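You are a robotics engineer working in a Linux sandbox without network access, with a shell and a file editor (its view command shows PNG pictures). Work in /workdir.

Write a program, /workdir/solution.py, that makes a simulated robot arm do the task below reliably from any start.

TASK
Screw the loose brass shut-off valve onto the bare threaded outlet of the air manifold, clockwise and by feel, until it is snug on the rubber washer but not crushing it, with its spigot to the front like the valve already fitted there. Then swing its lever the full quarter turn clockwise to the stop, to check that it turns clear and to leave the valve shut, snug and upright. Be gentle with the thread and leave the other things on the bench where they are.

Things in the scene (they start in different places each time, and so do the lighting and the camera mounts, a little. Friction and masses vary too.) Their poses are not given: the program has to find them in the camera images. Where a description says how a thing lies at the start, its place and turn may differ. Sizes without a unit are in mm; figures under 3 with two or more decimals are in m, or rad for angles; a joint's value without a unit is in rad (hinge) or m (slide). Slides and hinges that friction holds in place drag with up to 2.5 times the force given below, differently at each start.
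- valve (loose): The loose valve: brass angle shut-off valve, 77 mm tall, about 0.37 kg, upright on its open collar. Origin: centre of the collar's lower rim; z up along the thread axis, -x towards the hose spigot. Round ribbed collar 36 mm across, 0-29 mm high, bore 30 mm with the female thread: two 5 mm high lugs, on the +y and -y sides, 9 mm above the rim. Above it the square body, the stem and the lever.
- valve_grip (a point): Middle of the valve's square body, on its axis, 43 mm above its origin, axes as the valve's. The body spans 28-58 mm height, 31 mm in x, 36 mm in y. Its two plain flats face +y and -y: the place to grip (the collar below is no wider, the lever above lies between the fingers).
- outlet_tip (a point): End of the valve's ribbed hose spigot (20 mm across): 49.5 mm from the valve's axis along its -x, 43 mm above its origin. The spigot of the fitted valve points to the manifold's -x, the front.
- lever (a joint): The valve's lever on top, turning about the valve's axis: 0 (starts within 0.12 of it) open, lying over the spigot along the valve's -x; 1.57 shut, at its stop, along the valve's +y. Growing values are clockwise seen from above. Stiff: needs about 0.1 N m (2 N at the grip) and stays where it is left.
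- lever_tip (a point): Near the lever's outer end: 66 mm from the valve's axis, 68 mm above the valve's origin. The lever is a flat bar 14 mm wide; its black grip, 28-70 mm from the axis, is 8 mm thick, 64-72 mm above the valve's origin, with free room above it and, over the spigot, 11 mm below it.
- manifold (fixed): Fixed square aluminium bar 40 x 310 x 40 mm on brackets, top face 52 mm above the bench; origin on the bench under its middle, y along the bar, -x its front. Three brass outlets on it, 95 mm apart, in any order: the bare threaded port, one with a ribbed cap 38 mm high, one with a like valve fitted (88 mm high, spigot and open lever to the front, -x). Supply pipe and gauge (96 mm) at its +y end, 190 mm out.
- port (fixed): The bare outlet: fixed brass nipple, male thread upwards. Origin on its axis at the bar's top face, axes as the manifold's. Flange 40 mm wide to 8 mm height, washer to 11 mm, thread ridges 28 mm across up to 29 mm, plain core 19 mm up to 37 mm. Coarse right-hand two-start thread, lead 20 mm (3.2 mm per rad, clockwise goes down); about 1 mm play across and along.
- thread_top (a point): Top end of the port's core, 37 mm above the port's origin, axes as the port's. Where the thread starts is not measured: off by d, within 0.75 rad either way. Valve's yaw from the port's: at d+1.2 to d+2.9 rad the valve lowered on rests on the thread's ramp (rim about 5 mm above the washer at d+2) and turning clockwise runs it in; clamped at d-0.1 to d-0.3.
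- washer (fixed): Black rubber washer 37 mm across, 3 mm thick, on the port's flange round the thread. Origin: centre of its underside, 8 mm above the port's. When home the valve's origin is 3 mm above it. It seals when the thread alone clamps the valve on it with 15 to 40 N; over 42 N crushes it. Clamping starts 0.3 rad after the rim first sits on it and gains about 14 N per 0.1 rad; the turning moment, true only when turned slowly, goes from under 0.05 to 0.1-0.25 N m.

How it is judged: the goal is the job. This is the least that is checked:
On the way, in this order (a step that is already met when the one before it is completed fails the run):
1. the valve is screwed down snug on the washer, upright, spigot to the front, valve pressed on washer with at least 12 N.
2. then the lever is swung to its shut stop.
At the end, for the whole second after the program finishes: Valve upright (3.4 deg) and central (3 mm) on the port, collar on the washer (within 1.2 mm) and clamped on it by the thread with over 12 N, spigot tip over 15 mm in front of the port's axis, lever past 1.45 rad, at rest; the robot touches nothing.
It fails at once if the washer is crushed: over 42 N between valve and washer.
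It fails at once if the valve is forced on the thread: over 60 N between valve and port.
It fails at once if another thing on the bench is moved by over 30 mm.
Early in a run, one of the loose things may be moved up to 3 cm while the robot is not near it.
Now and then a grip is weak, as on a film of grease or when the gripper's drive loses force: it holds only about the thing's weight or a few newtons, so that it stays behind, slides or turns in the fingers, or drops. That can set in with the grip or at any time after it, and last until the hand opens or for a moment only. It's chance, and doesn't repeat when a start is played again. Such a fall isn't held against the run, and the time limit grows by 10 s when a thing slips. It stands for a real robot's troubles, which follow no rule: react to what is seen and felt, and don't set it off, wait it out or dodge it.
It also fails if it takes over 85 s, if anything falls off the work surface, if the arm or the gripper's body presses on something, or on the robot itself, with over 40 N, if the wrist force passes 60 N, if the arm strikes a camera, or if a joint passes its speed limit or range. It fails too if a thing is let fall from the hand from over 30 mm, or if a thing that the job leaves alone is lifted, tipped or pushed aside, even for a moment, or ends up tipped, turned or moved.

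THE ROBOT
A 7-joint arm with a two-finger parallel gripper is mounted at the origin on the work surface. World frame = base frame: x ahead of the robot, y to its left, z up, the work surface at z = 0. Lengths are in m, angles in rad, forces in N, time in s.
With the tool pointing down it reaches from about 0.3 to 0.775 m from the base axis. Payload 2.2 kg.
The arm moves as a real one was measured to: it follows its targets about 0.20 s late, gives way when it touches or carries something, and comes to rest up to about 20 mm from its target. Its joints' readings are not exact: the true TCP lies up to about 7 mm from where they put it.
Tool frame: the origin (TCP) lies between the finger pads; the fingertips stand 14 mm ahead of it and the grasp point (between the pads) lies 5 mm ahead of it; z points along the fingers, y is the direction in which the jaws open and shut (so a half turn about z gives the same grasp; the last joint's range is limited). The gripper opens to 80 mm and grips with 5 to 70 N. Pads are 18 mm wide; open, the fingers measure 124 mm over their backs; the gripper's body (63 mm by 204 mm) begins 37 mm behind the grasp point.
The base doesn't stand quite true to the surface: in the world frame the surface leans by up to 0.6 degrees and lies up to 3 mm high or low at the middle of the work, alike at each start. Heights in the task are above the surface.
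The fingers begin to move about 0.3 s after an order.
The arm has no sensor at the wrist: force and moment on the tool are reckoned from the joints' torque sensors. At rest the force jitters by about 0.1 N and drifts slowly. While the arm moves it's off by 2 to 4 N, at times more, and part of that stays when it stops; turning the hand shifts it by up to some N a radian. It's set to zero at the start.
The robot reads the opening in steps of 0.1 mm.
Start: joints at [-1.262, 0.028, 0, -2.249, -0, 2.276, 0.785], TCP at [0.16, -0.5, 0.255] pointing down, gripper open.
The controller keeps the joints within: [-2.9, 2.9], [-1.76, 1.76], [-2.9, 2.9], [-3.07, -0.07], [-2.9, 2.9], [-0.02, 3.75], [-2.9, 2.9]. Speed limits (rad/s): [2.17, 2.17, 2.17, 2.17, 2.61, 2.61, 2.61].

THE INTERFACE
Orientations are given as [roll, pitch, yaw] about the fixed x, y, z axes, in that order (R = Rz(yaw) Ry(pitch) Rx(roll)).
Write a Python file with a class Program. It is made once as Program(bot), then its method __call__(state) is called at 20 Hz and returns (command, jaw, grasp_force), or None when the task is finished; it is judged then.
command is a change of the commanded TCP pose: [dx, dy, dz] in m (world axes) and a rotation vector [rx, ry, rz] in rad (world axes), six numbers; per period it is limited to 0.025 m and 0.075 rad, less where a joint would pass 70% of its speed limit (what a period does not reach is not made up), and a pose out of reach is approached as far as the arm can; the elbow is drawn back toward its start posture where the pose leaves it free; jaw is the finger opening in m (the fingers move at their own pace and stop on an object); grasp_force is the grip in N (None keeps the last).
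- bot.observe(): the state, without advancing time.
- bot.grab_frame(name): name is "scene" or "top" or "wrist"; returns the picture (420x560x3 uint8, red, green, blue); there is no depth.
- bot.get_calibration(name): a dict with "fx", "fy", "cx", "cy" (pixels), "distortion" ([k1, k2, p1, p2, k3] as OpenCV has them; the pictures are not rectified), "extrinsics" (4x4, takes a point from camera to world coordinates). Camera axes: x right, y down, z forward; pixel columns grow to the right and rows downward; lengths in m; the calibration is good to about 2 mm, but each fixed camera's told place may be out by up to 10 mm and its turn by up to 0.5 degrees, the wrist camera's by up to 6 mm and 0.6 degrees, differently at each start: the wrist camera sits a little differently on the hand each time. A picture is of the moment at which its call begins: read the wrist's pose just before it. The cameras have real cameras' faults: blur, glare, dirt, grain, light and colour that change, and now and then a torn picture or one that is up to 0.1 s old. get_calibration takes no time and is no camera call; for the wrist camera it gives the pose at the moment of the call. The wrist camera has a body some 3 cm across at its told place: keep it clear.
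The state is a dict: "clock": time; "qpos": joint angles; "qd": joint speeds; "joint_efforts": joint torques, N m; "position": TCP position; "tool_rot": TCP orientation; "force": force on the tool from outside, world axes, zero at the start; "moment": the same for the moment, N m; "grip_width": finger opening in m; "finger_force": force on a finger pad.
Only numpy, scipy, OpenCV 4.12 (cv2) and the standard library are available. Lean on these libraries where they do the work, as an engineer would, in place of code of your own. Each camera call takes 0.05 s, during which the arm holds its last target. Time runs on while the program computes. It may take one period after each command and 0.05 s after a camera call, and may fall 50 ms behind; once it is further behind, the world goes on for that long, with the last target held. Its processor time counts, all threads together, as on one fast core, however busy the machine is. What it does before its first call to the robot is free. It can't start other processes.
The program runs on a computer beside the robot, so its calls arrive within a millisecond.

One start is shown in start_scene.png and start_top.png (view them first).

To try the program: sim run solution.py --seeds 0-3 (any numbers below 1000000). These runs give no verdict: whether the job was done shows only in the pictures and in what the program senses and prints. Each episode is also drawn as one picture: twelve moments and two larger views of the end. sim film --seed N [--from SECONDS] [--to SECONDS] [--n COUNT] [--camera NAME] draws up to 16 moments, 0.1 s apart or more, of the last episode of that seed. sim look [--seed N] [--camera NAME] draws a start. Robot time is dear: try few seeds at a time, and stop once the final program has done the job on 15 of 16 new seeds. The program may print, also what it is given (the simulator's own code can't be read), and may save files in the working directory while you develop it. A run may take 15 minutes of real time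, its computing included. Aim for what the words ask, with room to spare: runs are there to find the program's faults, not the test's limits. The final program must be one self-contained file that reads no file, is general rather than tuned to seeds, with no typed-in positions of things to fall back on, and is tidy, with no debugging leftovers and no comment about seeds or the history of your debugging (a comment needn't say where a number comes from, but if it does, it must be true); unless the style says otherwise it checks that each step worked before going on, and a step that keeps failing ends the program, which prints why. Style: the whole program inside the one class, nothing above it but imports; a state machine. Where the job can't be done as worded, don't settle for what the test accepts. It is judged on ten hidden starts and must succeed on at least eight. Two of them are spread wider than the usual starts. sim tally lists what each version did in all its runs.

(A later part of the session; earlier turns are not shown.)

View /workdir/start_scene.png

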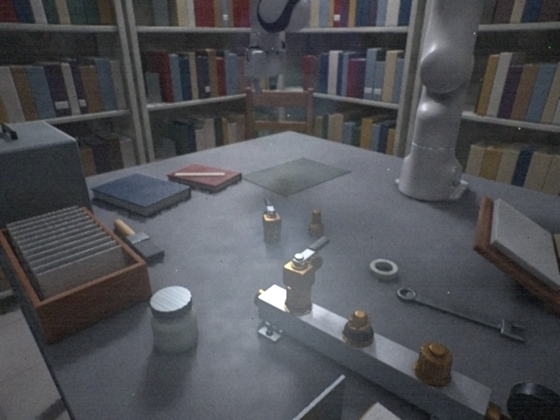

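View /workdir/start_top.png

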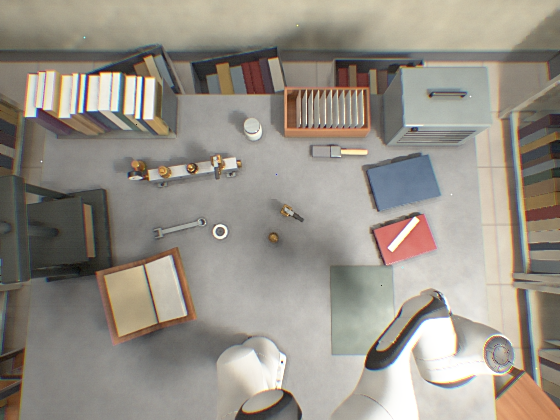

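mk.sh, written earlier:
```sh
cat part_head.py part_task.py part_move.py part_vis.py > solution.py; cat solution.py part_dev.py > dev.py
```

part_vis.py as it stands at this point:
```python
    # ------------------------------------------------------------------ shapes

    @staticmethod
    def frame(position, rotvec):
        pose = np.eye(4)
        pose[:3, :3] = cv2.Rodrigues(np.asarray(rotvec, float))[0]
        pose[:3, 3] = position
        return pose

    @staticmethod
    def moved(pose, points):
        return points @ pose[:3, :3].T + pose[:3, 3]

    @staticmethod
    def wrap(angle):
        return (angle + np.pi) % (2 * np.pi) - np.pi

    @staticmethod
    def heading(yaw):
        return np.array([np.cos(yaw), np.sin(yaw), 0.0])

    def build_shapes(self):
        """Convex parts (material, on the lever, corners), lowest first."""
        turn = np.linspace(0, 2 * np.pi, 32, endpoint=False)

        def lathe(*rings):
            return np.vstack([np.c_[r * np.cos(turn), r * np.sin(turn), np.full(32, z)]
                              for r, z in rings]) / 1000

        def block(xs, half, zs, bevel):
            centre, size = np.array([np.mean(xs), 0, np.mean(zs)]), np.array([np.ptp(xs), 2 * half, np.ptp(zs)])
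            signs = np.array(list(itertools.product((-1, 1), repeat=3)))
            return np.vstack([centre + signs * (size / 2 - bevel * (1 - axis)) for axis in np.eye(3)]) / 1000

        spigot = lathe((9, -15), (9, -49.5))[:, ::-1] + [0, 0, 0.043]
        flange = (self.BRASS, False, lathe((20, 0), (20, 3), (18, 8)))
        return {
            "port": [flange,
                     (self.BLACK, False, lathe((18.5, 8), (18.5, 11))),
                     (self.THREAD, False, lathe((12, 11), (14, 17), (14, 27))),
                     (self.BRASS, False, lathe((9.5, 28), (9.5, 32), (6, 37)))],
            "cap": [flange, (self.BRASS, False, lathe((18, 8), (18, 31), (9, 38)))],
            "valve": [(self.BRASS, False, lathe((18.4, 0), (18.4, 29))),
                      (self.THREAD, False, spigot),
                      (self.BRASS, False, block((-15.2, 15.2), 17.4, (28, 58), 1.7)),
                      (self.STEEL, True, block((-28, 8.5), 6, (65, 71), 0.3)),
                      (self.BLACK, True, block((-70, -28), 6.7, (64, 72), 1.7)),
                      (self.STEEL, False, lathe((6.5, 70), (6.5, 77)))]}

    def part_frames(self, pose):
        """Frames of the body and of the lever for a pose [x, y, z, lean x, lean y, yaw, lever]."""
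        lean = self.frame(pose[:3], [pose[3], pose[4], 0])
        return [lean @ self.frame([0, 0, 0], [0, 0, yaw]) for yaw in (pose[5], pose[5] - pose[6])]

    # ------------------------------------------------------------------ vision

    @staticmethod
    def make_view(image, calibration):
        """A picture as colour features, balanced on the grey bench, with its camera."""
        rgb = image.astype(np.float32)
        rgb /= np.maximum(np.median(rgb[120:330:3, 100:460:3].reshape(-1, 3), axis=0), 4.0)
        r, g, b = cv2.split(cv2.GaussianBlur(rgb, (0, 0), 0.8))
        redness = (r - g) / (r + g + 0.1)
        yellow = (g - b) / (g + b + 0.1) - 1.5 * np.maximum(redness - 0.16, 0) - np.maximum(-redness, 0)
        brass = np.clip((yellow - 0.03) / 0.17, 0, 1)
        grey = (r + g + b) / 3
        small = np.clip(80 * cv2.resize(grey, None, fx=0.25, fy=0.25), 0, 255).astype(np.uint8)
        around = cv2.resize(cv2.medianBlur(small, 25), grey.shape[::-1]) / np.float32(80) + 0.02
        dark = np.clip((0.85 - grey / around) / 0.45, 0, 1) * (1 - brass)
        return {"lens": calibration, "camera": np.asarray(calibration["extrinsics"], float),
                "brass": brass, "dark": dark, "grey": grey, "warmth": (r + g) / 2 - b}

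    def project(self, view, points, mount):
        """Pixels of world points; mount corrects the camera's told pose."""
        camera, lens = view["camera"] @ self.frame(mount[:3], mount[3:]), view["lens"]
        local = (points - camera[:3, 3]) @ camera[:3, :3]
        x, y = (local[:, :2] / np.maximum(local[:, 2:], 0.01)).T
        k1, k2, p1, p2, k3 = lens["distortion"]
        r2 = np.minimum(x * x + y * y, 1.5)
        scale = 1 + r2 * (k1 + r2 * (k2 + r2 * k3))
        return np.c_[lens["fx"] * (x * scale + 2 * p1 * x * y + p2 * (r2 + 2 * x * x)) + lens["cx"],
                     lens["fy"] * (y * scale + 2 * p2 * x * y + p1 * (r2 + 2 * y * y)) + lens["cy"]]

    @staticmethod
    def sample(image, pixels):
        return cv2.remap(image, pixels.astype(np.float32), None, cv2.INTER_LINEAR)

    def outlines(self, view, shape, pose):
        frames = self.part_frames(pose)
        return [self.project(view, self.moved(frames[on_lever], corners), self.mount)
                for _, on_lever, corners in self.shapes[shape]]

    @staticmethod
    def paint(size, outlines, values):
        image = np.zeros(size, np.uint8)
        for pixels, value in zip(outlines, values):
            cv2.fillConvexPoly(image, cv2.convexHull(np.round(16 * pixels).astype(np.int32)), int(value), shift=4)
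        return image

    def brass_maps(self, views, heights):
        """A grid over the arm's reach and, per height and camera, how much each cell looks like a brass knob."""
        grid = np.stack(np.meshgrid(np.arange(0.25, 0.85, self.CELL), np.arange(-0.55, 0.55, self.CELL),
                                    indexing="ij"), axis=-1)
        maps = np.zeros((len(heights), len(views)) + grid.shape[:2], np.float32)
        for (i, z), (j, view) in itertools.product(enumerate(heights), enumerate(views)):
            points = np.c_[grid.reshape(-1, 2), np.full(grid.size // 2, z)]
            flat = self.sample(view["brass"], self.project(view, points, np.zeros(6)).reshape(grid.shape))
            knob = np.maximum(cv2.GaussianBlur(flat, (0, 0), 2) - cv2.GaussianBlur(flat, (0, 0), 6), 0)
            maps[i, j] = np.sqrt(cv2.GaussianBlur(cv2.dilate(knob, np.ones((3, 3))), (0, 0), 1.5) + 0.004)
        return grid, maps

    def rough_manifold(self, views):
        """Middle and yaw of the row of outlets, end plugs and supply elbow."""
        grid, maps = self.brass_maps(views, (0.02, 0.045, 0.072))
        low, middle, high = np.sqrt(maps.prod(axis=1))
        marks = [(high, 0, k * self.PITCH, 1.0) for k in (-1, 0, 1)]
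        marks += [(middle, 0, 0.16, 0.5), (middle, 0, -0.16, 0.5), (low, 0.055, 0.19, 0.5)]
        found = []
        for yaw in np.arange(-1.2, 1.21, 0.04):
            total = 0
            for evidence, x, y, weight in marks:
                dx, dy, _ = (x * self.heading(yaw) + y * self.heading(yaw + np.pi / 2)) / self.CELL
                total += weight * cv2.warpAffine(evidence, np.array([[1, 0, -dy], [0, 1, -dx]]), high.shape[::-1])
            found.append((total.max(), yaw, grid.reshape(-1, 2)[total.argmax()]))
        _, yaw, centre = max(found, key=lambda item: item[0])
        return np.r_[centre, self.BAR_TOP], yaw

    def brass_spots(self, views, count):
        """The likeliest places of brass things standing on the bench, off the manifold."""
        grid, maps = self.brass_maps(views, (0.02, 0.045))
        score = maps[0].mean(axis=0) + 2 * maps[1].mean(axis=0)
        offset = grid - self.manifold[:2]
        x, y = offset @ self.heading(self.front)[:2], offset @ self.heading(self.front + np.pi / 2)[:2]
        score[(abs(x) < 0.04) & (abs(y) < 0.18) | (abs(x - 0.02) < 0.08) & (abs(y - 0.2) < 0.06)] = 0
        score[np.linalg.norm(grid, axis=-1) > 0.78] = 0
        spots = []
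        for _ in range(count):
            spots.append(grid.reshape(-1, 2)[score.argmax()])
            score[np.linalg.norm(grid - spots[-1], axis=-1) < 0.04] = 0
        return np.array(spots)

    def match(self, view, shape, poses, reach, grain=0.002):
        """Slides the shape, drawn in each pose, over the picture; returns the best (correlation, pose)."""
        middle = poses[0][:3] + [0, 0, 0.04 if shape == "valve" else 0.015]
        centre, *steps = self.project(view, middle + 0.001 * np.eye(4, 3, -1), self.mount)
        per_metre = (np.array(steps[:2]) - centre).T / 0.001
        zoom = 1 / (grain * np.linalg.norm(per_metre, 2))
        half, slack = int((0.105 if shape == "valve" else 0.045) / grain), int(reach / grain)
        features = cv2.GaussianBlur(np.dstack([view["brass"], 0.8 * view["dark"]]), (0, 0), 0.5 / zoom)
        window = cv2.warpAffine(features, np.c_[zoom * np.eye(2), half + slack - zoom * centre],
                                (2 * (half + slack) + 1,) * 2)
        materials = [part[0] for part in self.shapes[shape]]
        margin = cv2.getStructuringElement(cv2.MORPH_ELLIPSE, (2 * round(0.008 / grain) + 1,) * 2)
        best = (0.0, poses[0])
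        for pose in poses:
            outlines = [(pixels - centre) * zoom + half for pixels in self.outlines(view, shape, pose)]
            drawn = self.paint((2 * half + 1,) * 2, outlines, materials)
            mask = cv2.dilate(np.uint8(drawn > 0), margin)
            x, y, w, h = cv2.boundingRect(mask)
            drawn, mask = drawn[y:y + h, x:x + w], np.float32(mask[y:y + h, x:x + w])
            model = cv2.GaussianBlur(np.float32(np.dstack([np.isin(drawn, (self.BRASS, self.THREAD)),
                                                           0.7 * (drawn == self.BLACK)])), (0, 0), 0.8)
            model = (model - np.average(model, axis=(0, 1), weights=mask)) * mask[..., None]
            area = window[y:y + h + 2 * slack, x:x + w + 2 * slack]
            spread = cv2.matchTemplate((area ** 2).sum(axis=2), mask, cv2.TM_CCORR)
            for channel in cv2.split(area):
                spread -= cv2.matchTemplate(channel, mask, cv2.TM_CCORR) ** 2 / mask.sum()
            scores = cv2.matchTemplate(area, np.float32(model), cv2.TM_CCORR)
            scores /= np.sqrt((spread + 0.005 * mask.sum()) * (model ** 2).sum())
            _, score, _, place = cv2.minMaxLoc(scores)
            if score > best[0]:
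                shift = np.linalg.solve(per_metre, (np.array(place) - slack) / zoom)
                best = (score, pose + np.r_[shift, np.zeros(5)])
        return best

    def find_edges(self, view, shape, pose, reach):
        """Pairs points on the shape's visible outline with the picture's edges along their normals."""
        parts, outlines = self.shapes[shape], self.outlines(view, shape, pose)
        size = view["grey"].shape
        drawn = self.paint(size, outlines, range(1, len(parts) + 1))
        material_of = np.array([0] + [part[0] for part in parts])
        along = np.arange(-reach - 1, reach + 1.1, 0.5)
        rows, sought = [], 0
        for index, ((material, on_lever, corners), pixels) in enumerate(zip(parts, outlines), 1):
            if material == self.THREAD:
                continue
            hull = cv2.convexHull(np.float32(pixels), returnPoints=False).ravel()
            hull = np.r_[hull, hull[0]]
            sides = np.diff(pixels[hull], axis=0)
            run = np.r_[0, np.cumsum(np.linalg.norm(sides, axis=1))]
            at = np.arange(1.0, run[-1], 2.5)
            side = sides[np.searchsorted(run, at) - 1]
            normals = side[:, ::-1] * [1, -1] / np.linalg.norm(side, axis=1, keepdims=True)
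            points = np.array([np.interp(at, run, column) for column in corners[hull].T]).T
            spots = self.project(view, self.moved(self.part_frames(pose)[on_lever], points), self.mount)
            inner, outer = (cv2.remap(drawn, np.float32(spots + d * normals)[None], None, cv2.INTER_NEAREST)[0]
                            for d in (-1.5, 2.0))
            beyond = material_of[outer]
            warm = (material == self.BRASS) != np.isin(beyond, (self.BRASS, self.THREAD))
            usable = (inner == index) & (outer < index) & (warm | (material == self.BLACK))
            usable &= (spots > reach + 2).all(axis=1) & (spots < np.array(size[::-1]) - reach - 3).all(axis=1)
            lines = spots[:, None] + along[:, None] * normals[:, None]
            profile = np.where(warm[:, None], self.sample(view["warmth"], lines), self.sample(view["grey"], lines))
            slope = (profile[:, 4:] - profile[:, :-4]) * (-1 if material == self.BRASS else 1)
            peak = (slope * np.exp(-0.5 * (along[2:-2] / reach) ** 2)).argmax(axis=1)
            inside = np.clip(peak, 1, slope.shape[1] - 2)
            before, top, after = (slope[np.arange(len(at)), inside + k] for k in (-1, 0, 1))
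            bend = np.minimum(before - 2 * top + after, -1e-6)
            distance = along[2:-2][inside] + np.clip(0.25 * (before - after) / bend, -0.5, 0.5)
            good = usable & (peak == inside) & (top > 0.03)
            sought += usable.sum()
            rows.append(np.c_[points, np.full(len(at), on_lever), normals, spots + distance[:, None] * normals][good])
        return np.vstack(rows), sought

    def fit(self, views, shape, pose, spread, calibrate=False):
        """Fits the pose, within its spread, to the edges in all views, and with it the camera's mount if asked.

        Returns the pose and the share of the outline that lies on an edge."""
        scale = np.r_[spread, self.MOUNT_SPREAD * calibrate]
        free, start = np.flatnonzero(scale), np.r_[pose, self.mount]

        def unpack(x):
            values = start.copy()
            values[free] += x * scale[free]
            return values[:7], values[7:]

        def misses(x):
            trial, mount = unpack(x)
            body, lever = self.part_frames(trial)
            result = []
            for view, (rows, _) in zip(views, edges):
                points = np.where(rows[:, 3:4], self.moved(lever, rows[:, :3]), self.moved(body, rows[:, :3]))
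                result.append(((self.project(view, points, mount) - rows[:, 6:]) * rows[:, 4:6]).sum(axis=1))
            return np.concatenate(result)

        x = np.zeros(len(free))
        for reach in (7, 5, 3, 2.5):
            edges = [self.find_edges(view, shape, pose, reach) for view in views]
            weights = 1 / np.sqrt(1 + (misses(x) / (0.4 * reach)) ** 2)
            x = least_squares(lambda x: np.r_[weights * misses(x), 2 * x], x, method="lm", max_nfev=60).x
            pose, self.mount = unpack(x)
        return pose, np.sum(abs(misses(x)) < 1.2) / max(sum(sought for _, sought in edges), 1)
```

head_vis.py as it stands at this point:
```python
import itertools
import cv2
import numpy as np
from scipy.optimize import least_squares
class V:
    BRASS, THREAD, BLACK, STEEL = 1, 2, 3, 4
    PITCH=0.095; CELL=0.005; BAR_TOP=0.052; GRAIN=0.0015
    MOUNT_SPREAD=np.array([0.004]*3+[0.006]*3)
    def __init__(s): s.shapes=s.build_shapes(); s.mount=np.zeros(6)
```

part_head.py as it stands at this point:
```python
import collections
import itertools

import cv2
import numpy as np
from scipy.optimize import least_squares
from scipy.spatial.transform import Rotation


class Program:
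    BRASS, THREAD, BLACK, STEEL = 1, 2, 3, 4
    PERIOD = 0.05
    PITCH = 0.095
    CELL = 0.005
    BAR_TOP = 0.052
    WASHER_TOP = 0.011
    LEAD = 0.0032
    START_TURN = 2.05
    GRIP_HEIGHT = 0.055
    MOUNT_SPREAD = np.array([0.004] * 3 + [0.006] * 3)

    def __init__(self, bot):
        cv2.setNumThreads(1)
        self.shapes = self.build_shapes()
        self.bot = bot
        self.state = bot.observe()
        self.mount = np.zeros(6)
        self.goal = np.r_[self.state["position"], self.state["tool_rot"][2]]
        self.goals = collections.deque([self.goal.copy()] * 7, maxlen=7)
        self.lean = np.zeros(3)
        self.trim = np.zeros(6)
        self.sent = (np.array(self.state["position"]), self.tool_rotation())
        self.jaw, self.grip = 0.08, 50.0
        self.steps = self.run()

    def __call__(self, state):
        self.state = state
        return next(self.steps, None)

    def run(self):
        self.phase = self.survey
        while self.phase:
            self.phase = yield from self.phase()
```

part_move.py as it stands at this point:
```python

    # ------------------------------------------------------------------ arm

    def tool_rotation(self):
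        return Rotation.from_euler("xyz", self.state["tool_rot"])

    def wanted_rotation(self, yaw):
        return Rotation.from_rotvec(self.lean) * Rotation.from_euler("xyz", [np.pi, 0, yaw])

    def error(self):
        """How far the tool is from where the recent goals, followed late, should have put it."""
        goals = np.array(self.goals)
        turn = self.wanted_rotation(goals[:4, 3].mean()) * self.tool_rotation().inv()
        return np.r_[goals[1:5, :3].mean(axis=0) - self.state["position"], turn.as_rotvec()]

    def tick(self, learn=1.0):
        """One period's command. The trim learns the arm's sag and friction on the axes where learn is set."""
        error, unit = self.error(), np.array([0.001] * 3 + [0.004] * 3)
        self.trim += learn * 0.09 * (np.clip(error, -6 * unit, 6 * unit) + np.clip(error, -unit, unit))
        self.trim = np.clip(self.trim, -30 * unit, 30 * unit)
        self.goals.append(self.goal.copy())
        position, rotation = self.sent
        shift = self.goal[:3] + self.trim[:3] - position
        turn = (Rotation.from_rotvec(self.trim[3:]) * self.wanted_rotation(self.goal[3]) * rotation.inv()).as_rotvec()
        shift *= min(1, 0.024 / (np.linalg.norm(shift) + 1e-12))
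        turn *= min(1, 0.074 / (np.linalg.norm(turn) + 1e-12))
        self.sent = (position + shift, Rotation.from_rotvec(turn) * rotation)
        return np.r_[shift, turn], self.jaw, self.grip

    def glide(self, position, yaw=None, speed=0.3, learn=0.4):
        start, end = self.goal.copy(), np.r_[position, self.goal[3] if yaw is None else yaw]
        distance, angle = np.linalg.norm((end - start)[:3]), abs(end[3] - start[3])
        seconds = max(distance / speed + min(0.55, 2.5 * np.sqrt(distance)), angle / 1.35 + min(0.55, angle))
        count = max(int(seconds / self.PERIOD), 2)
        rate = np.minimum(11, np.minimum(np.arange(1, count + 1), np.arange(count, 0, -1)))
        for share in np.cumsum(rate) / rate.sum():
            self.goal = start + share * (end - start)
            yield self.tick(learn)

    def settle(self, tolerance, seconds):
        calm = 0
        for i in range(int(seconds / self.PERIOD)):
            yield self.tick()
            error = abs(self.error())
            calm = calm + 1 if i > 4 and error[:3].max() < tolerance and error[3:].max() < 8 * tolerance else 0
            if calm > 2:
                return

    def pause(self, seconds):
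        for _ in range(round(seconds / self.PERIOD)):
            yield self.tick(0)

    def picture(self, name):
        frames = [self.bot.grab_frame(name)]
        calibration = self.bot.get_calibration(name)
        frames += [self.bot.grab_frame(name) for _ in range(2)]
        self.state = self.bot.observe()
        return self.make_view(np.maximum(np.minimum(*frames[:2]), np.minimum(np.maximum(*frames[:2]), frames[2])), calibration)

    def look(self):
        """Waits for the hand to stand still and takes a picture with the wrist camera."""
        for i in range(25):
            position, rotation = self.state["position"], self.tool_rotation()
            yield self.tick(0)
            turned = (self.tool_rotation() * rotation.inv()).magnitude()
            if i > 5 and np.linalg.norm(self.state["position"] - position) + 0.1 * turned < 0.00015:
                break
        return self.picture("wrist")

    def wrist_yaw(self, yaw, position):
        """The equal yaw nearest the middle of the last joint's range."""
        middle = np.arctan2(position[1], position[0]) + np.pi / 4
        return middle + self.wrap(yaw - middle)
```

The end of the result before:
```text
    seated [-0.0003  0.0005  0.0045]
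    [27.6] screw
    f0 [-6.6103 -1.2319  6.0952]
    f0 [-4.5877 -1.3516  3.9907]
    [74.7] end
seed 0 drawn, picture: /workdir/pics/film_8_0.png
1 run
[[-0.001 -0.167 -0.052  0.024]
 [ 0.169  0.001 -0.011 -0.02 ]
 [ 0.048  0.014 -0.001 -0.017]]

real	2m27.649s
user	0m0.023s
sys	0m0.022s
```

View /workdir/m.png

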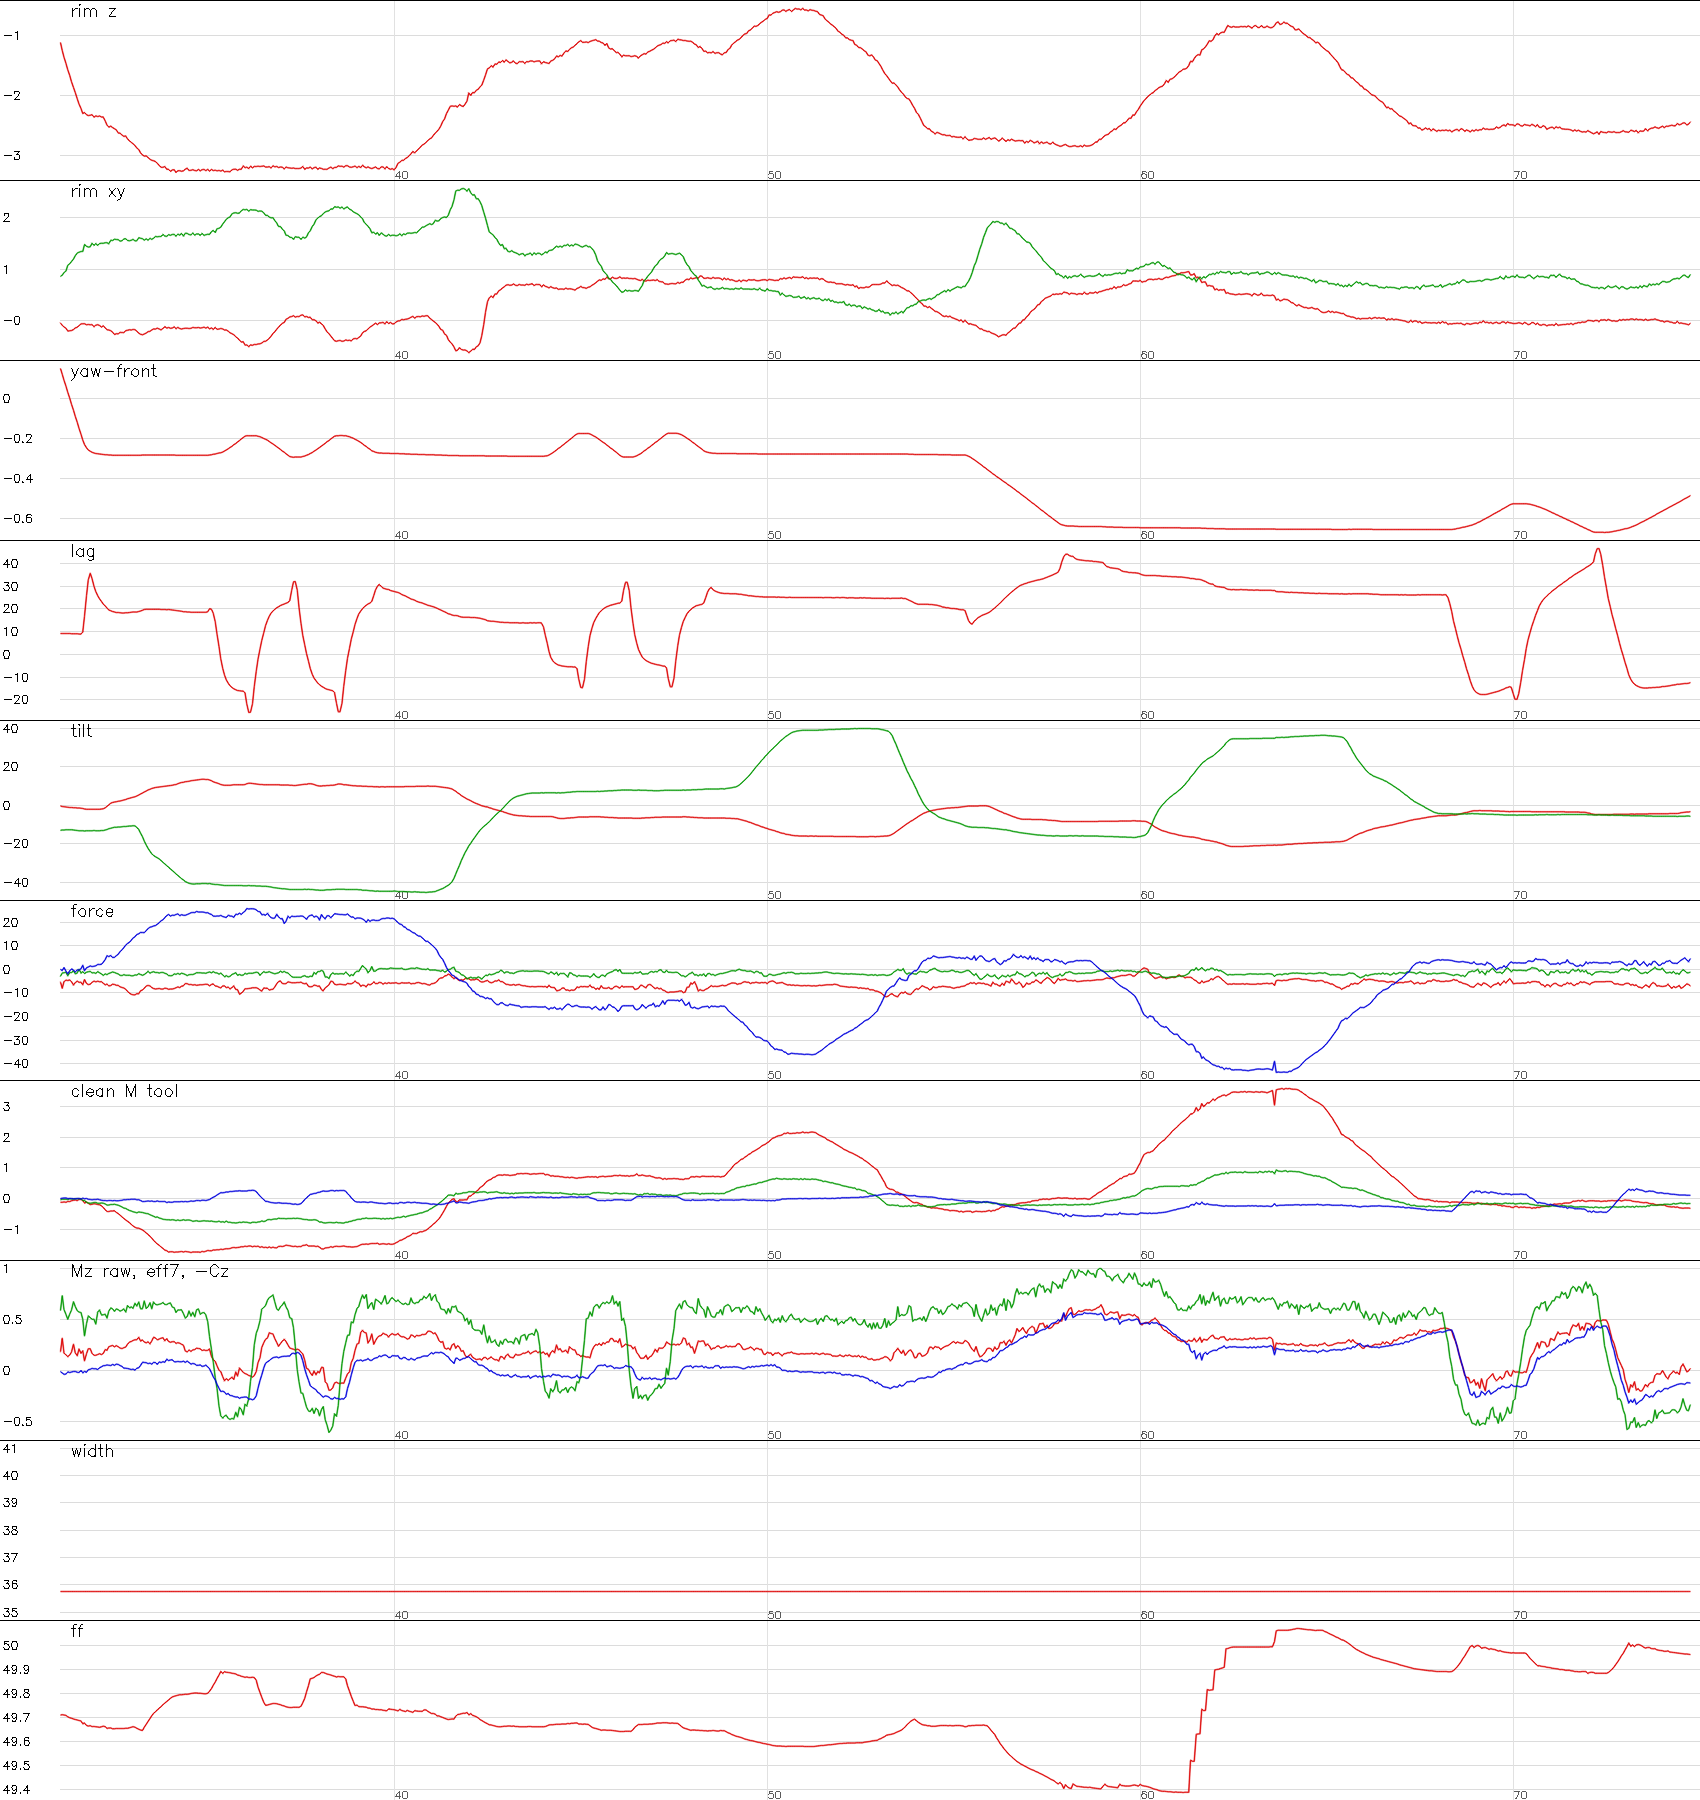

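```bash
cd /workdir; cat > t5.py <<'E'
import sys; sys.argv=['',"7","31","99"]
exec(open('ps.py').read().split("plot(t[m]")[0])
def av(a,b): k=(t>a)&(t<b); return 'Fz %.1f Cz %.3f Mz %.3f lag %.1f yaw %.3f'%(d['force'][k,2].mean(),-C[k,2].mean(),d['moment'][k,2].mean(),d['er'][k,2].mean(),yaw[k].mean())
for n,a_,b_ in (('free',22,23.5),('press-',35.6,35.95),('press+',36.8,37.2),('press-',38,38.35),('press+',39.1,39.4),('pull-',44.5,44.9),('pull+',45.7,46.1),('pull-',46.9,47.3),('pull+',48,48.3)): print(n,av(a_,b_))
for a_ in np.r_[np.arange(55.5,58,.3),np.arange(68.8,74.6,.3)]: print('%.1f'%a_,av(a_,a_+.3))
for a_ in np.r_[np.arange(40,44,.3),np.arange(48.8,55,.3),np.arange(58.5,68,.3)]:
    k=(t>a_)&(t<a_+.3); print('%.1f Fz %.1f z %.2f'%(a_,d['force'][k,2].mean(),rim[k,2].mean()),end=' | ')
E
python3 t5.py; sim tally
```

```text
[[-0.001 -0.167 -0.052  0.024]
 [ 0.169  0.001 -0.011 -0.02 ]
 [ 0.048  0.014 -0.001 -0.017]]
free Fz -4.9 Cz 0.005 Mz 0.377 lag 9.5 yaw 0.715
press- Fz 23.4 Cz -0.254 Mz -0.024 lag -15.4 yaw -0.215
press+ Fz 21.9 Cz 0.143 Mz 0.272 lag 22.1 yaw -0.263
press- Fz 22.7 Cz -0.255 Mz -0.098 lag -14.9 yaw -0.214
press+ Fz 21.0 Cz 0.109 Mz 0.350 lag 21.9 yaw -0.241
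pull- Fz -15.3 Cz -0.055 Mz 0.202 lag -5.3 yaw -0.200
pull+ Fz -16.0 Cz 0.037 Mz 0.293 lag 22.3 yaw -0.263
pull- Fz -14.5 Cz -0.075 Mz 0.224 lag -4.7 yaw -0.200
pull+ Fz -16.1 Cz 0.044 Mz 0.264 lag 21.9 yaw -0.241
55.5 Fz 5.3 Cz 0.100 Mz 0.178 lag 16.3 yaw -0.321
55.8 Fz 4.1 Cz 0.113 Mz 0.214 lag 19.1 yaw -0.363
56.1 Fz 3.1 Cz 0.197 Mz 0.258 lag 23.3 yaw -0.404
56.4 Fz 5.3 Cz 0.266 Mz 0.327 lag 27.8 yaw -0.445
56.7 Fz 5.3 Cz 0.331 Mz 0.398 lag 31.0 yaw -0.487
57.0 Fz 4.9 Cz 0.369 Mz 0.424 lag 32.5 yaw -0.530
57.3 Fz 4.0 Cz 0.423 Mz 0.442 lag 33.9 yaw -0.574
57.6 Fz 3.9 Cz 0.489 Mz 0.472 lag 36.9 yaw -0.616
57.9 Fz 3.1 Cz 0.545 Mz 0.578 lag 43.6 yaw -0.636
68.8 Fz 2.7 Cz -0.237 Mz -0.119 lag -15.2 yaw -0.625
69.1 Fz 2.6 Cz -0.210 Mz -0.100 lag -17.3 yaw -0.597
69.4 Fz 0.8 Cz -0.181 Mz -0.066 lag -16.1 yaw -0.566
69.7 Fz 2.3 Cz -0.152 Mz -0.025 lag -14.9 yaw -0.535
70.0 Fz 2.9 Cz -0.149 Mz -0.010 lag -12.9 yaw -0.525
70.3 Fz 3.8 Cz -0.031 Mz 0.124 lag 10.6 yaw -0.529
70.6 Fz 4.2 Cz 0.144 Mz 0.267 lag 23.1 yaw -0.547
70.9 Fz 2.6 Cz 0.210 Mz 0.319 lag 28.3 yaw -0.572
71.2 Fz 3.1 Cz 0.276 Mz 0.367 lag 32.0 yaw -0.598
71.5 Fz 2.1 Cz 0.317 Mz 0.437 lag 35.4 yaw -0.625
71.8 Fz 2.6 Cz 0.383 Mz 0.448 lag 38.5 yaw -0.651
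72.1 Fz 3.0 Cz 0.427 Mz 0.481 lag 43.6 yaw -0.668
72.4 Fz 3.0 Cz 0.349 Mz 0.405 lag 23.5 yaw -0.666
72.7 Fz 3.1 Cz -0.043 Mz 0.071 lag 3.9 yaw -0.656
73.0 Fz 2.8 Cz -0.293 Mz -0.154 lag -10.7 yaw -0.641
73.3 Fz 2.4 Cz -0.268 Mz -0.167 lag -14.4 yaw -0.614
73.6 Fz 2.8 Cz -0.229 Mz -0.074 lag -14.4 yaw -0.584
73.9 Fz 3.1 Cz -0.178 Mz -0.036 lag -13.9 yaw -0.554
74.2 Fz 3.2 Cz -0.137 Mz -0.007 lag -13.1 yaw -0.523
74.5 Fz 4.4 Cz -0.120 Mz 0.025 lag -12.6 yaw -0.495
40.0 Fz 19.3 z -3.11 | 40.3 Fz 16.1 z -2.97 | 40.6 Fz 13.2 z -2.82 | 40.9 Fz 9.3 z -2.64 | 41.2 Fz 2.0 z -2.34 | 41.5 Fz -3.5 z -2.17 | 41.8 Fz -6.6 z -2.05 | 42.1 Fz -10.7 z -1.86 | 42.4 Fz -12.7 z -1.54 | 42.7 Fz -14.5 z -1.43 | 43.0 Fz -15.0 z -1.44 | 43.3 Fz -15.7 z -1.43 | 43.6 Fz -15.7 z -1.42 | 43.9 Fz -16.1 z -1.44 | 48.8 Fz -17.5 z -1.21 | 49.1 Fz -21.6 z -1.04 | 49.4 Fz -26.3 z -0.89 | 49.7 Fz -29.5 z -0.76 | 50.0 Fz -33.0 z -0.62 | 50.3 Fz -35.0 z -0.58 | 50.6 Fz -35.6 z -0.56 | 50.9 Fz -35.9 z -0.56 | 51.2 Fz -34.9 z -0.62 | 51.5 Fz -31.5 z -0.78 | 51.8 Fz -28.3 z -0.96 | 52.1 Fz -25.5 z -1.09 | 52.4 Fz -22.3 z -1.24 | 52.7 Fz -18.5 z -1.38 | 53.0 Fz -10.5 z -1.64 | 53.3 Fz -5.3 z -1.85 | 53.6 Fz -3.1 z -2.06 | 53.9 Fz 1.5 z -2.35 | 54.2 Fz 5.1 z -2.58 | 54.5 Fz 5.3 z -2.64 | 54.8 Fz 5.4 z -2.68 | 58.5 Fz 3.3 z -2.82 | 58.8 Fz -0.3 z -2.71 | 59.1 Fz -4.2 z -2.58 | 59.4 Fz -7.8 z -2.45 | 59.7 Fz -12.1 z -2.28 | 60.0 Fz -19.3 z -2.04 | 60.3 Fz -22.4 z -1.88 | 60.6 Fz -25.6 z -1.74 | 60.9 Fz -28.8 z -1.60 | 61.2 Fz -32.3 z -1.43 | 61.5 Fz -36.9 z -1.23 | 61.8 Fz -40.2 z -1.03 | 62.1 Fz -41.8 z -0.90 | 62.4 Fz -42.4 z -0.85 | 62.7 Fz -42.7 z -0.85 | 63.0 Fz -42.2 z -0.84 | 63.3 Fz -41.7 z -0.85 | 63.6 Fz -43.5 z -0.79 | 63.9 Fz -42.7 z -0.85 | 64.2 Fz -39.4 z -0.96 | 64.5 Fz -35.5 z -1.08 | 64.8 Fz -31.6 z -1.23 | 65.1 Fz -25.1 z -1.44 | 65.4 Fz -20.1 z -1.65 | 65.7 Fz -16.6 z -1.81 | 66.0 Fz -13.9 z -1.96 | 66.3 Fz -9.3 z -2.11 | 66.6 Fz -6.3 z -2.24 | 66.9 Fz -2.6 z -2.39 | 67.2 Fz 2.2 z -2.51 | 67.5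 Fz 3.0 z -2.56 | 67.8 Fz 4.1 z -2.58 | version 1, probe0.py: 1 runs, on seeds 1; peak wrist force 1 N, highest fall 0 mm, largest shift of a thing to be left alone 0 mm
version 2, probe1.py: 1 runs, on seeds 0; peak wrist force 1 N, highest fall 0 mm, largest shift of a thing to be left alone 0 mm
version 3, dev.py: 1 runs, on seeds 0; peak wrist force 6 N, highest fall 0 mm, largest shift of a thing to be left alone 0 mm
version 4, dev.py: 1 runs, on seeds 0; peak wrist force 6 N, highest fall 0 mm, largest shift of a thing to be left alone 0 mm
version 5, dev.py: 1 runs, on seeds 0; peak wrist force 16 N, highest fall 0 mm, largest shift of a thing to be left alone 0 mm
version 6, dev.py: 1 runs, on seeds 0; peak wrist force 5 N, highest fall 31 mm, largest shift of a thing to be left alone 0 mm
version 7, dev.py: 1 runs, on seeds 0; peak wrist force 7 N, highest fall 0 mm, largest shift of a thing to be left alone 0 mm
version 8, dev.py: 1 runs, on seeds 0; peak wrist force 43 N, highest fall 0 mm, largest shift of a thing to be left alone 0 mm
The program as it stands hasn't run.
```

```bash
cd /workdir; cp part_task.py task_exp3.py; python3 - <<'E'
s=open('part_vis.py').read()
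a=s.index("        return {\n            \"port\""); b=s.index("    def part_frames")
s=s[:a]+'''        washer = (self.BLACK, False, lathe((18.5, 8), (18.5, 11)))
        valve = [(self.BRASS, False, lathe((18.4, 0), (18.4, 29))),
                 (self.RIBBED, False, spigot),
                 (self.BRASS, False, block((-15.2, 15.2), 17.4, (28, 58), 1.7)),
                 (self.STEEL, True, block((-28, 8.5), 6, (65, 71), 0.3)),
                 (self.BLACK, True, block((-70, -28), 6.7, (64, 72), 1.7)),
                 (self.STEEL, False, lathe((6.5, 70), (6.5, 77)))]
        return {"port": [flange, washer,
                         (self.RIBBED, False, lathe((12, 11), (14, 17), (14, 27))),
                         (self.BRASS, False, lathe((9.5, 28), (9.5, 32), (6, 37)))],
                "cap": [flange, (self.BRASS, False, lathe((18, 8), (18, 31), (9, 38)))],
                "valve": valve,
                "fitted": [(self.BRASS, False, flange[2] - [0, 0, self.WASHER_TOP])] + valve}

'''+s[b:]
s=s.replace("self.THREAD","self.RIBBED")
s=s.replace('''        middle = poses[0][:3] + [0, 0, 0.04 if shape == "valve" else 0.015]''','''        tall = shape in ("valve", "fitted")
        middle = poses[0][:3] + [0, 0, 0.04 if tall else 0.015]''').replace('''(0.105 if shape == "valve" else 0.045)''','''(0.12 if tall else 0.045)''')
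open('part_vis.py','w').write(s)
for f in('part_head.py','head_vis.py'):
    s=open(f).read().replace("THREAD","RIBBED")
    if f=='head_vis.py': s=s.replace("PITCH=0.095;","PITCH=0.095; WASHER_TOP=0.011;")
    else:
        s=s.replace('''        self.phase = self.survey
        while self.phase:
            self.phase = yield from self.phase()
''','''        self.phase, visits = self.survey, collections.Counter()
        while self.phase:
            visits[self.phase] += 1
            if visits[self.phase] > 4:
                self.phase = self.give_up(f"{self.phase.__name__} keeps failing")
            else:
                self.phase = yield from self.phase()

    def give_up(self, reason):
        print(f"Stopped: {reason}.")

    def retry(self, reason, phase):
        print(f"{reason}; going on with {phase.__name__}.")
        return phase
''').replace("        self.steps = self.run()","        self.port = None\n        self.steps = self.run()")
    open(f,'w').write(s)
E
cat > part_task.py <<'E'
    # ------------------------------------------------------------------ states

    def survey(self):
        """Finds the manifold roughly with the fixed cameras and the loose valve from high above."""
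        self.jaw = 0.08
        if self.port is not None:
            yield from self.glide(np.r_[self.goal[:2], max(self.goal[2], 0.25)])
        fixed = [self.picture("top"), self.picture("scene")]
        if self.port is None:
            self.manifold, self.front = self.rough_manifold(fixed)
        spots = self.brass_spots(fixed, 3)
        over = (spots.min(axis=0) + spots.max(axis=0)) / 2
        yield from self.glide(np.r_[over, 0.34], self.front - 0.3, 0.4)
        view = yield from self.look()
        yaws = np.arange(20) * np.pi / 10
        found = [self.match(view, "valve", [np.r_[spot, 0, 0, 0, yaw, 0] for yaw in yaws], 0.03, 0.003)
                 for spot in self.brass_spots(fixed + [view], 4)]
        self.candidates = [pose for _, pose in sorted(found, key=lambda item: -item[0])]
        self.valve = self.candidates.pop(0)
        print([round(f[0],2) for f in found], self.valve)
        return self.find_port if self.port is None else self.measure_valve

    def find_port(self):
        """Tells the three outlets apart; their row gives the manifold's front."""
        yield from self.glide(np.r_[self.manifold[:2], 0.26], self.front)
        view = yield from self.look()
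        heights = {"port": 0, "cap": 0, "fitted": self.WASHER_TOP}
        along = self.PITCH * self.heading(self.front + np.pi / 2)
        found = {}
        for k, shape in itertools.product(range(3), heights):
            place = self.manifold + (k - 1) * along + [0, 0, heights[shape]]
            found[k, shape] = self.match(view, shape, [np.r_[place, 0, 0, self.front, 0]], 0.035)
        order = max(itertools.permutations(heights), key=lambda o: sum(found[item][0] for item in enumerate(o)))
        places = np.array([found[item][1] for item in enumerate(order)])
        row = (places[2] - places[0])[:2]
        print(order,[round(found[i][0],2) for i in enumerate(order)],self.front,row)
        if abs(np.linalg.norm(row) - 2 * self.PITCH) > 0.02:
            self.manifold, self.front = self.rough_manifold([view, self.picture("scene")])
            return self.retry("The outlets were not where expected", self.find_port)
        self.front = np.arctan2(-row[0], row[1])
        self.manifold[:2] = places[:, :2].mean(axis=0)
        self.port = places[order.index("port")]
        return self.measure_port

    def measure_port(self):
        """Two views, turned about the port, give its axis whatever the error of the camera's mount."""
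        views, poses = [], []
        for turn in (0.2, self.START_TURN):
            yield from self.glide(self.port[:3] + [0, 0, 0.12], self.front + turn)
            views.append((yield from self.look()))
            poses.append(self.match(views[-1], "port", [self.port], 0.02, 0.001)[1])
        self.port, share = self.fit(views, "port", np.mean(poses, axis=0), [0.01] * 3 + [0] * 4, True)
        print('port',share,self.port,self.mount)
        if share < 0.5:
            self.mount = np.zeros(6)
            return self.retry("The port was not seen clearly", self.find_port)
        return self.measure_valve

    def measure_valve(self):
        """Two views of the valve, the second with the hand ready to grasp it."""
        spread = [0.01] * 3 + [0, 0, 0.2, 0.1]
        yaw = self.grasp_yaw()
        first = yaw + np.copysign(1.4, self.wrist_yaw(self.front + np.pi / 4, self.valve) - yaw)
        if self.goal[2] < 0.17:
            yield from self.glide(np.r_[self.goal[:2], 0.175])
        yield from self.glide(np.r_[self.valve[:2], 0.18], first)
        views = [(yield from self.look())]
        turned = [self.valve + np.eye(7)[5] * turn for turn in np.arange(-0.6, 0.61, 0.15)]
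        score, pose = self.match(views[0], "valve", turned, 0.05)
        pose, share = self.fit(views, "valve", pose, spread)
        print('valve',score,share,pose)
        if score < 0.55 or share < 0.4:
            if not self.candidates:
                return self.retry("No upright valve was found", self.survey)
            self.valve = self.candidates.pop(0)
            return self.retry("That was not the upright valve", self.measure_valve)
        self.valve = pose
        yield from self.glide(pose[:3] + [0, 0, 0.135], self.grasp_yaw())
        views.append((yield from self.look()))
        mount = self.mount
        self.valve, share = self.fit(views, "valve", pose, spread, True)
        print('valve',share,self.valve,self.mount)
        if share < 0.4:
            self.mount = mount
            return self.retry("The two views of the valve disagree", self.measure_valve)
        return self.grasp

    def grasp_yaw(self):
        """The hand's yaw for the valve: its own, or half a turn off where the wrist cannot reach that."""
        yaw = self.wrist_yaw(self.valve[5], self.valve)
        beyond = yaw - self.wrist_yaw(self.front + np.pi / 4, self.valve)
        middle = np.arctan2(self.valve[1], self.valve[0]) + np.pi / 4
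        return yaw if abs(yaw - middle) < 2.75 else yaw - np.copysign(np.pi, beyond)

    def grasp(self):
        self.jaw = 0.054
        yaw = self.goal[3] + self.wrap(2 * (self.valve[5] - self.goal[3])) / 2
        yield from self.glide(self.valve[:3] + [0, 0, self.GRIP_HEIGHT], yaw, 0.06, 1)
        yield from self.settle(0.0015, 1.0)
        self.jaw = 0.0
        yield from self.pause(0.7)
        self.width = self.state["grip_width"]
        self.held = self.tool_rotation().inv().apply(self.valve[:3] - self.state["position"]) * [1, 0, 1]
        print('held',self.held,self.error(),self.state['grip_width'],self.state['finger_force'])
        if abs(self.width - 0.036) > 0.001 or not self.holding():
            return self.retry("The grip is not sound", self.let_go)
        if abs(self.wrap(self.valve[5] - yaw)) > 1:
            return self.turn_round
        return self.lift

    def holding(self):
        return abs(self.state["grip_width"] - self.width) < 0.0006 and self.state["finger_force"] > 0.5 * self.grip

    def turn_round(self):
        """Turns the valve on the bench to a yaw at which the wrist can grasp it from behind."""
        self.valve[5] -= 0.8
        yield from self.glide(self.goal[:3] + [0, 0, 0.007])
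        yield from self.glide(self.goal[:3], self.goal[3] - 0.8, learn=0)
        yield from self.glide(self.goal[:3] - [0, 0, 0.007], learn=0)
        yield from self.pause(0.2)
        return self.let_go

    def let_go(self):
        self.jaw = 0.06
        yield from self.pause(0.5)
        yield from self.glide(np.r_[self.goal[:2], 0.175])
        self.jaw = 0.08
        return self.measure_valve

    def seen_in_hand(self):
        """Where the collar's rim and the body's top are in the wrist picture, and how well the outline fits."""
        view = self.picture("wrist", 1)
        origin = self.state["position"] + self.tool_rotation().apply(self.held)
        tilt = (self.tool_rotation() * self.wanted_rotation(self.state["tool_rot"][2]).inv()).as_rotvec()
        start = np.r_[origin, tilt[:2], self.state["tool_rot"][2], self.valve[6]]
        pose, share = self.fit([view], "valve", start, [0.002] * 3 + [0.03, 0.03, 0, 0])
        marks = self.moved(self.part_frames(pose)[0], np.array([[0.018, 0, 0], [0.015, 0, 0.043]]))
        return self.project(view, marks, self.mount), share

    def lift(self):
        print('inhand',self.seen_in_hand())
        self.trim[2] += 0.007
        yield from self.glide(self.goal[:3] + [0, 0, 0.015])
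        yield from self.pause(0.2)
        print('inhand',self.seen_in_hand())
        return self.carry

    def carry(self):
        yaw = self.front + self.START_TURN
        height = self.port[2] + 0.105 + self.GRIP_HEIGHT
        yield from self.glide(np.r_[self.goal[:2], height])
        above = self.port[:3] - self.wanted_rotation(yaw).apply(self.held)
        yield from self.glide(np.r_[above[:2], height], yaw)
        yield from self.pause(0.2)
        print('inhand',self.seen_in_hand())
        return self.seat

    def rim(self):
        """The middle of the held valve's rim, from the middle of the washer's top."""
        origin = self.state["position"] + self.tool_rotation().apply(self.held)
        return origin - self.port[:3] - [0, 0, self.WASHER_TOP]

    def seat(self):
        while self.rim()[2] > 0.025 or self.error()[2] > -0.007:
            height = self.rim()[2]
            self.goal[2] -= self.PERIOD * np.clip(height - 0.015, 0.018, 0.06)
            yield self.tick(np.array([1, 1, height > 0.023, 1, 1, 1]) * (height > 0.012))
            if height<-0.006: return self.give_up('no contact')
        print('seated',self.rim())
        if self.rim()[2] > 0.012: return None
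        return self.run_in

    def run_in(self):
        lags, helix, rate, steady = [], [], 0.7, 0
        while True:
            if self.rim()[2] < 0.001 or self.goal[3] - self.front < 0.3:
                rate, steady = self.SLOW, steady + 1
            self.goal[3] -= rate * self.PERIOD
            self.goal[2] = self.state["position"][2] - 0.008
            self.goal[:2] = (self.port[:3] - self.wanted_rotation(self.goal[3]).apply(self.held))[:2]
            yield self.tick(np.array([0.5, 0.5, 0, 0.5, 0.5, 0]))
            lags.append(-self.error()[5])
            helix.append(self.rim()[2] - self.LEAD * self.goal[3])
            if steady > 16:
                if helix[-1] - min(helix[-min(steady - 10, 30):]) > 0.00035 or lags[-1] - min(lags[-8:]) > 0.002:
                    print('touch',self.goal[3]-self.front,self.rim(),helix[-1] - min(helix[-min(steady - 10, 30):]),lags[-1] - min(lags[-8:]))
                    return self.tighten
            if self.goal[3] - self.front < -1.3: return self.give_up('never touched')

    def tighten(self):
        self.jaw = self.width + 0.003
        self.goal[2] = self.state["position"][2]
        self.trim[2] -= 0.004
        lags = []
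        while self.goal[3] - self.front > -1.6:
            self.goal[3] -= self.SLOW * self.PERIOD
            yield self.tick(0)
            lags.append(-self.error()[5])
            if len(lags) > 20 and 27 * (lags[-1] - np.median(lags[14:20])) > 0.36:
                break
        self.goal[3] += lags[-1] - np.median(lags[14:20]) + 5.5 * self.SLOW * self.PERIOD - 0.02
        yield from self.pause(0.7)
        self.home_yaw = self.goal[3] + self.wrap(self.state['tool_rot'][2] - self.goal[3]) + 0.17
        self.jaw = 0.08
        yield from self.pause(0.8)
        return self.inspect

    def see_fitted(self, lever):
        view = yield from self.look()
        levers = [np.r_[self.valve[:6], lever + change] for change in np.arange(-0.24, 0.25, 0.06)]
        pose = self.match(view, "fitted", levers, 0.004, 0.0015)[1]
        pose, share = self.fit([view], "fitted", pose, [0.003] * 3 + [0, 0, 0.1, 0.1])
        print('fitted',pose,share,'dir',pose[5]-pose[6])
        return pose, share

    def push_pose(self, lever):
        """The hand's place and yaw with the side of one open finger against the lever's grip."""
        along = self.valve[5] + np.pi - lever
        place = self.valve[:3] + 0.009 * self.heading(along) + 0.020 * self.heading(along + np.pi / 2)
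        return np.r_[place + [0, 0, 0.074], along - np.pi / 2 - 0.12]

    def inspect(self):
        lever = self.valve[6]
        self.valve = np.r_[self.port[:3] + [0, 0, self.WASHER_TOP], 0, 0, self.home_yaw, lever]
        yield from self.glide(self.valve[:3] + [0, 0, 0.105])
        start = self.push_pose(lever - 0.25)
        yield from self.glide(start[:3] + [0, 0, 0.035], start[3])
        print('home yaw',self.home_yaw,self.home_yaw-self.front)
        self.valve, share = yield from self.see_fitted(lever)
        return self.swing

    def swing(self):
        angle = self.valve[6] - 0.25
        start = self.push_pose(angle)
        yield from self.glide(start[:3], start[3], 0.06, 1)
        for end, rate, learn in ((1.3, 0.5, 1), (None, 0.2, 0)):
            if end is None:
                pose, share = yield from self.see_fitted(angle)
                end = angle + np.pi / 2 - pose[6] + 0.05
            while angle < end:
                angle = min(end, angle + rate * self.PERIOD)
                self.goal = self.push_pose(angle)
                yield self.tick(learn * np.array([1, 1, 0, 1, 1, 0]))
        yield from self.pause(0.4)
        print('stall',self.error())
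        yield from self.see_fitted(1.57)
        self.trim[:2] = 0
        back = self.push_pose(angle - 0.25)
        yield from self.glide(back[:3], back[3])
        yield from self.glide(self.valve[:3] + [0, 0, 0.13])
        yield from self.see_fitted(1.57)
E
python3 - <<'E'
s=open('/workdir/part_move.py').read()
a=s.index("    def picture"); b=s.index("    def look(self)")
s=s[:a]+'''    def picture(self, name, count=3):
        """The median of three frames, which drops grain and torn frames, or a single one."""
        self.state, calibration = self.bot.observe(), self.bot.get_calibration(name)
        frames = [self.bot.grab_frame(name) for _ in range(count)]
        low, high = np.minimum(frames[0], frames[-1]), np.maximum(frames[0], frames[-1])
        return self.make_view(np.clip(frames[count // 2], low, high), calibration)

'''+s[b:]
open('/workdir/part_move.py','w').write(s)
s=open('/workdir/part_head.py').read().replace("    START_TURN","    SLOW = 0.25\n    START_TURN"); open('/workdir/part_head.py','w').write(s)
E
sh mk.sh; time sim run dev.py --seeds 0-2
```

```text
seed 0: ran (28.26 s, 1.16 s of it while the program computed)
  peaks (forces smoothed over 0.04 s; joint_speed as a share of its limit): {'wrist_N': 4.91, 'joint_speed': 0.49}
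  printed:
    log data/r10_24660.pkl
    [0.0] survey
    [0.75, 0.52, 0.64, 0.68] [ 0.5383 -0.1657  0.      0.      0.      0.      0.    ]
    [2.8] find_port
    ('fitted', 'cap', 'port') [0.84, 0.94, 0.84] -0.2399999999999991 [0.0467 0.1903]
    [6.2] measure_port
    port 1.0 [ 0.6065  0.1888  0.0573  0.      0.     -0.24    0.    ] [-0.002  -0.0043 -0.0006  0.0005 -0.0006  0.    ]
    [11.9] measure_valve
    valve 0.8588265776634216 0.8444444444444444 [ 0.5465 -0.1814  0.0005  0.      0.     -0.0492  0.109 ]
    valve 0.7852028639618138 [ 0.5471 -0.1795  0.0018  0.      0.     -0.0333  0.1218] [-0.001  -0.0045 -0.0004  0.0055 -0.0036 -0.0012]
    [17.2] grasp
    held [-0.0013  0.      0.0543] [-0.0012  0.      0.0007 -0.0008  0.0009 -0.0059] 0.035768 49.738996624946594
    inhand (array([[310.1872, 242.1073],
           [317.9228, 310.3915]]), np.float64(0.7922705314009661))
    [20.4] lift
    inhand (array([[308.6229, 235.6177],
           [317.417 , 306.8477]]), np.float64(0.7476635514018691))
    [21.0] carry
    inhand (array([[308.9189, 235.6904],
           [317.3644, 308.9305]]), np.float64(0.6666666666666666))
    [24.1] seat
    seated [ 0.0002 -0.0001  0.0159]
    [27.0] end
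seed 1: ran (53.29 s, 1.29 s of it while the program computed)
  peaks (forces smoothed over 0.04 s; joint_speed as a share of its limit): {'wrist_N': 6.93, 'joint_speed': 0.49}
  printed:
    log data/r8_24663.pkl
    [0.0] survey
    [0.44, 0.65, 0.4, 0.19] [ 0.5635 -0.2895  0.      0.      0.      0.      0.    ]
    [3.2] find_port
    ('port', 'cap', 'fitted') [0.67, 0.92, 0.8] 0.040000000000001146 [-0.0098  0.1949]
    [6.9] measure_port
    port 0.8911917098445595 [0.6309 0.0951 0.0577 0.     0.     0.04   0.    ] [ 0.0028 -0.0029 -0.0001  0.0012  0.0022  0.0003]
    [11.8] measure_valve
    valve 0.8483948707580566 0.6858638743455497 [ 0.5658 -0.2861 -0.0011  0.      0.      0.0533 -0.0023]
    valve 0.5778301886792453 [ 0.5659 -0.2833 -0.0018  0.      0.      0.0511 -0.0143] [ 0.0024 -0.0036 -0.0004  0.0101  0.0025  0.0006]
    [17.2] grasp
    held [-0.0013 -0.      0.0543] [-0.0013  0.0002  0.0007  0.0004  0.0006  0.0001] 0.035768 49.71732437610626
    inhand (array([[293.8017, 242.906 ],
           [298.1988, 303.6167]]), np.float64(0.5))
    [20.3] lift
    inhand (array([[295.1103, 240.0319],
           [298.4976, 303.1492]]), np.float64(0.6082949308755761))
    [20.9] carry
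    inhand (array([[295.3497, 239.7201],
           [299.1583, 305.9949]]), np.float64(0.5566037735849056))
    [24.2] seat
    seated [ 0.0003  0.0001 -0.0019]
    [28.1] run_in
    touch 1.8374999999999988 [ 0.0001 -0.0001 -0.0022] 6.847504416233365e-05 0.0024648480370144665
    [28.9] tighten
    [38.4] inspect
    home yaw 0.1389239675992004 0.08884907309811335
    fitted [ 0.6289  0.096   0.0639  0.      0.      0.1783 -0.002 ] 0.631578947368421 dir 0.18032009777770272
    [42.3] swing
    fitted [0.6276 0.0956 0.0653 0.     0.     0.1558 1.306 ] 0.5256410256410257 dir -1.1501688293594836
    stall [ 0.0037 -0.0013  0.0049 -0.0045 -0.0005 -0.0257]
    fitted [0.6302 0.0964 0.066  0.     0.     0.1762 1.5658] 0.4675324675324675 dir -1.389606224296282
    fitted [0.6297 0.0961 0.0628 0.     0.     0.1417 1.5195] 0.6949152542372882 dir -1.3778128134029897
    [51.7] end
seed 2: ran (28.42 s, 1.87 s of it while the program computed)
  peaks (forces smoothed over 0.04 s; joint_speed as a share of its limit): {'wrist_N': 1.37, 'joint_speed': 0.5}
  printed:
    log data/r8_24659.pkl
    [0.0] survey
    [0.42, 0.45, 0.41, 0.0] [0.3121 0.2853 0.     0.     0.     0.3142 0.    ]
    [3.5] find_port
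    ('cap', 'fitted', 'port') [0.93, 0.87, 0.79] -0.19999999999999907 [0.0382 0.1884]
    [6.4] measure_port
    port 0.9895287958115183 [ 0.5754  0.209   0.0561  0.      0.     -0.2     0.    ] [-0.0016 -0.0053 -0.0011  0.0005 -0.001  -0.0002]
    [12.1] measure_valve
    valve 0.34848111867904663 0.10059171597633136 [ 0.2746  0.2295  0.0027  0.      0.      0.7482 -0.0003]
    That was not the upright valve; going on with measure_valve.
    valve 0.4843306243419647 0.15873015873015872 [ 0.4002 -0.0565 -0.0108  0.      0.      1.7298 -0.1045]
    That was not the upright valve; going on with measure_valve.
    valve 0.40156441926956177 0.12 [ 0.3449  0.2716  0.0047  0.      0.      2.0789 -0.0406]
    That was not the upright valve; going on with measure_valve.
    valve 0.3864189684391022 0.205607476635514 [ 0.5153 -0.1872  0.0017  0.      0.      4.8856  0.0083]
    No upright valve was found; going on with survey.
    [22.7] survey
    [0.33, 0.24, 0.29, 0.26] [0.2464 0.2177 0.     0.     0.     0.6283 0.    ]
    Stopped: measure_valve keeps failing.
    [26.4] end
seed 0 drawn, picture: /workdir/pics/film_11_0.png
seed 1 drawn, picture: /workdir/pics/film_11_1.png
seed 2 drawn, picture: /workdir/pics/film_11_2.png
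3 run

real	1m58.331s
user	0m0.036s
sys	0m0.009s
```

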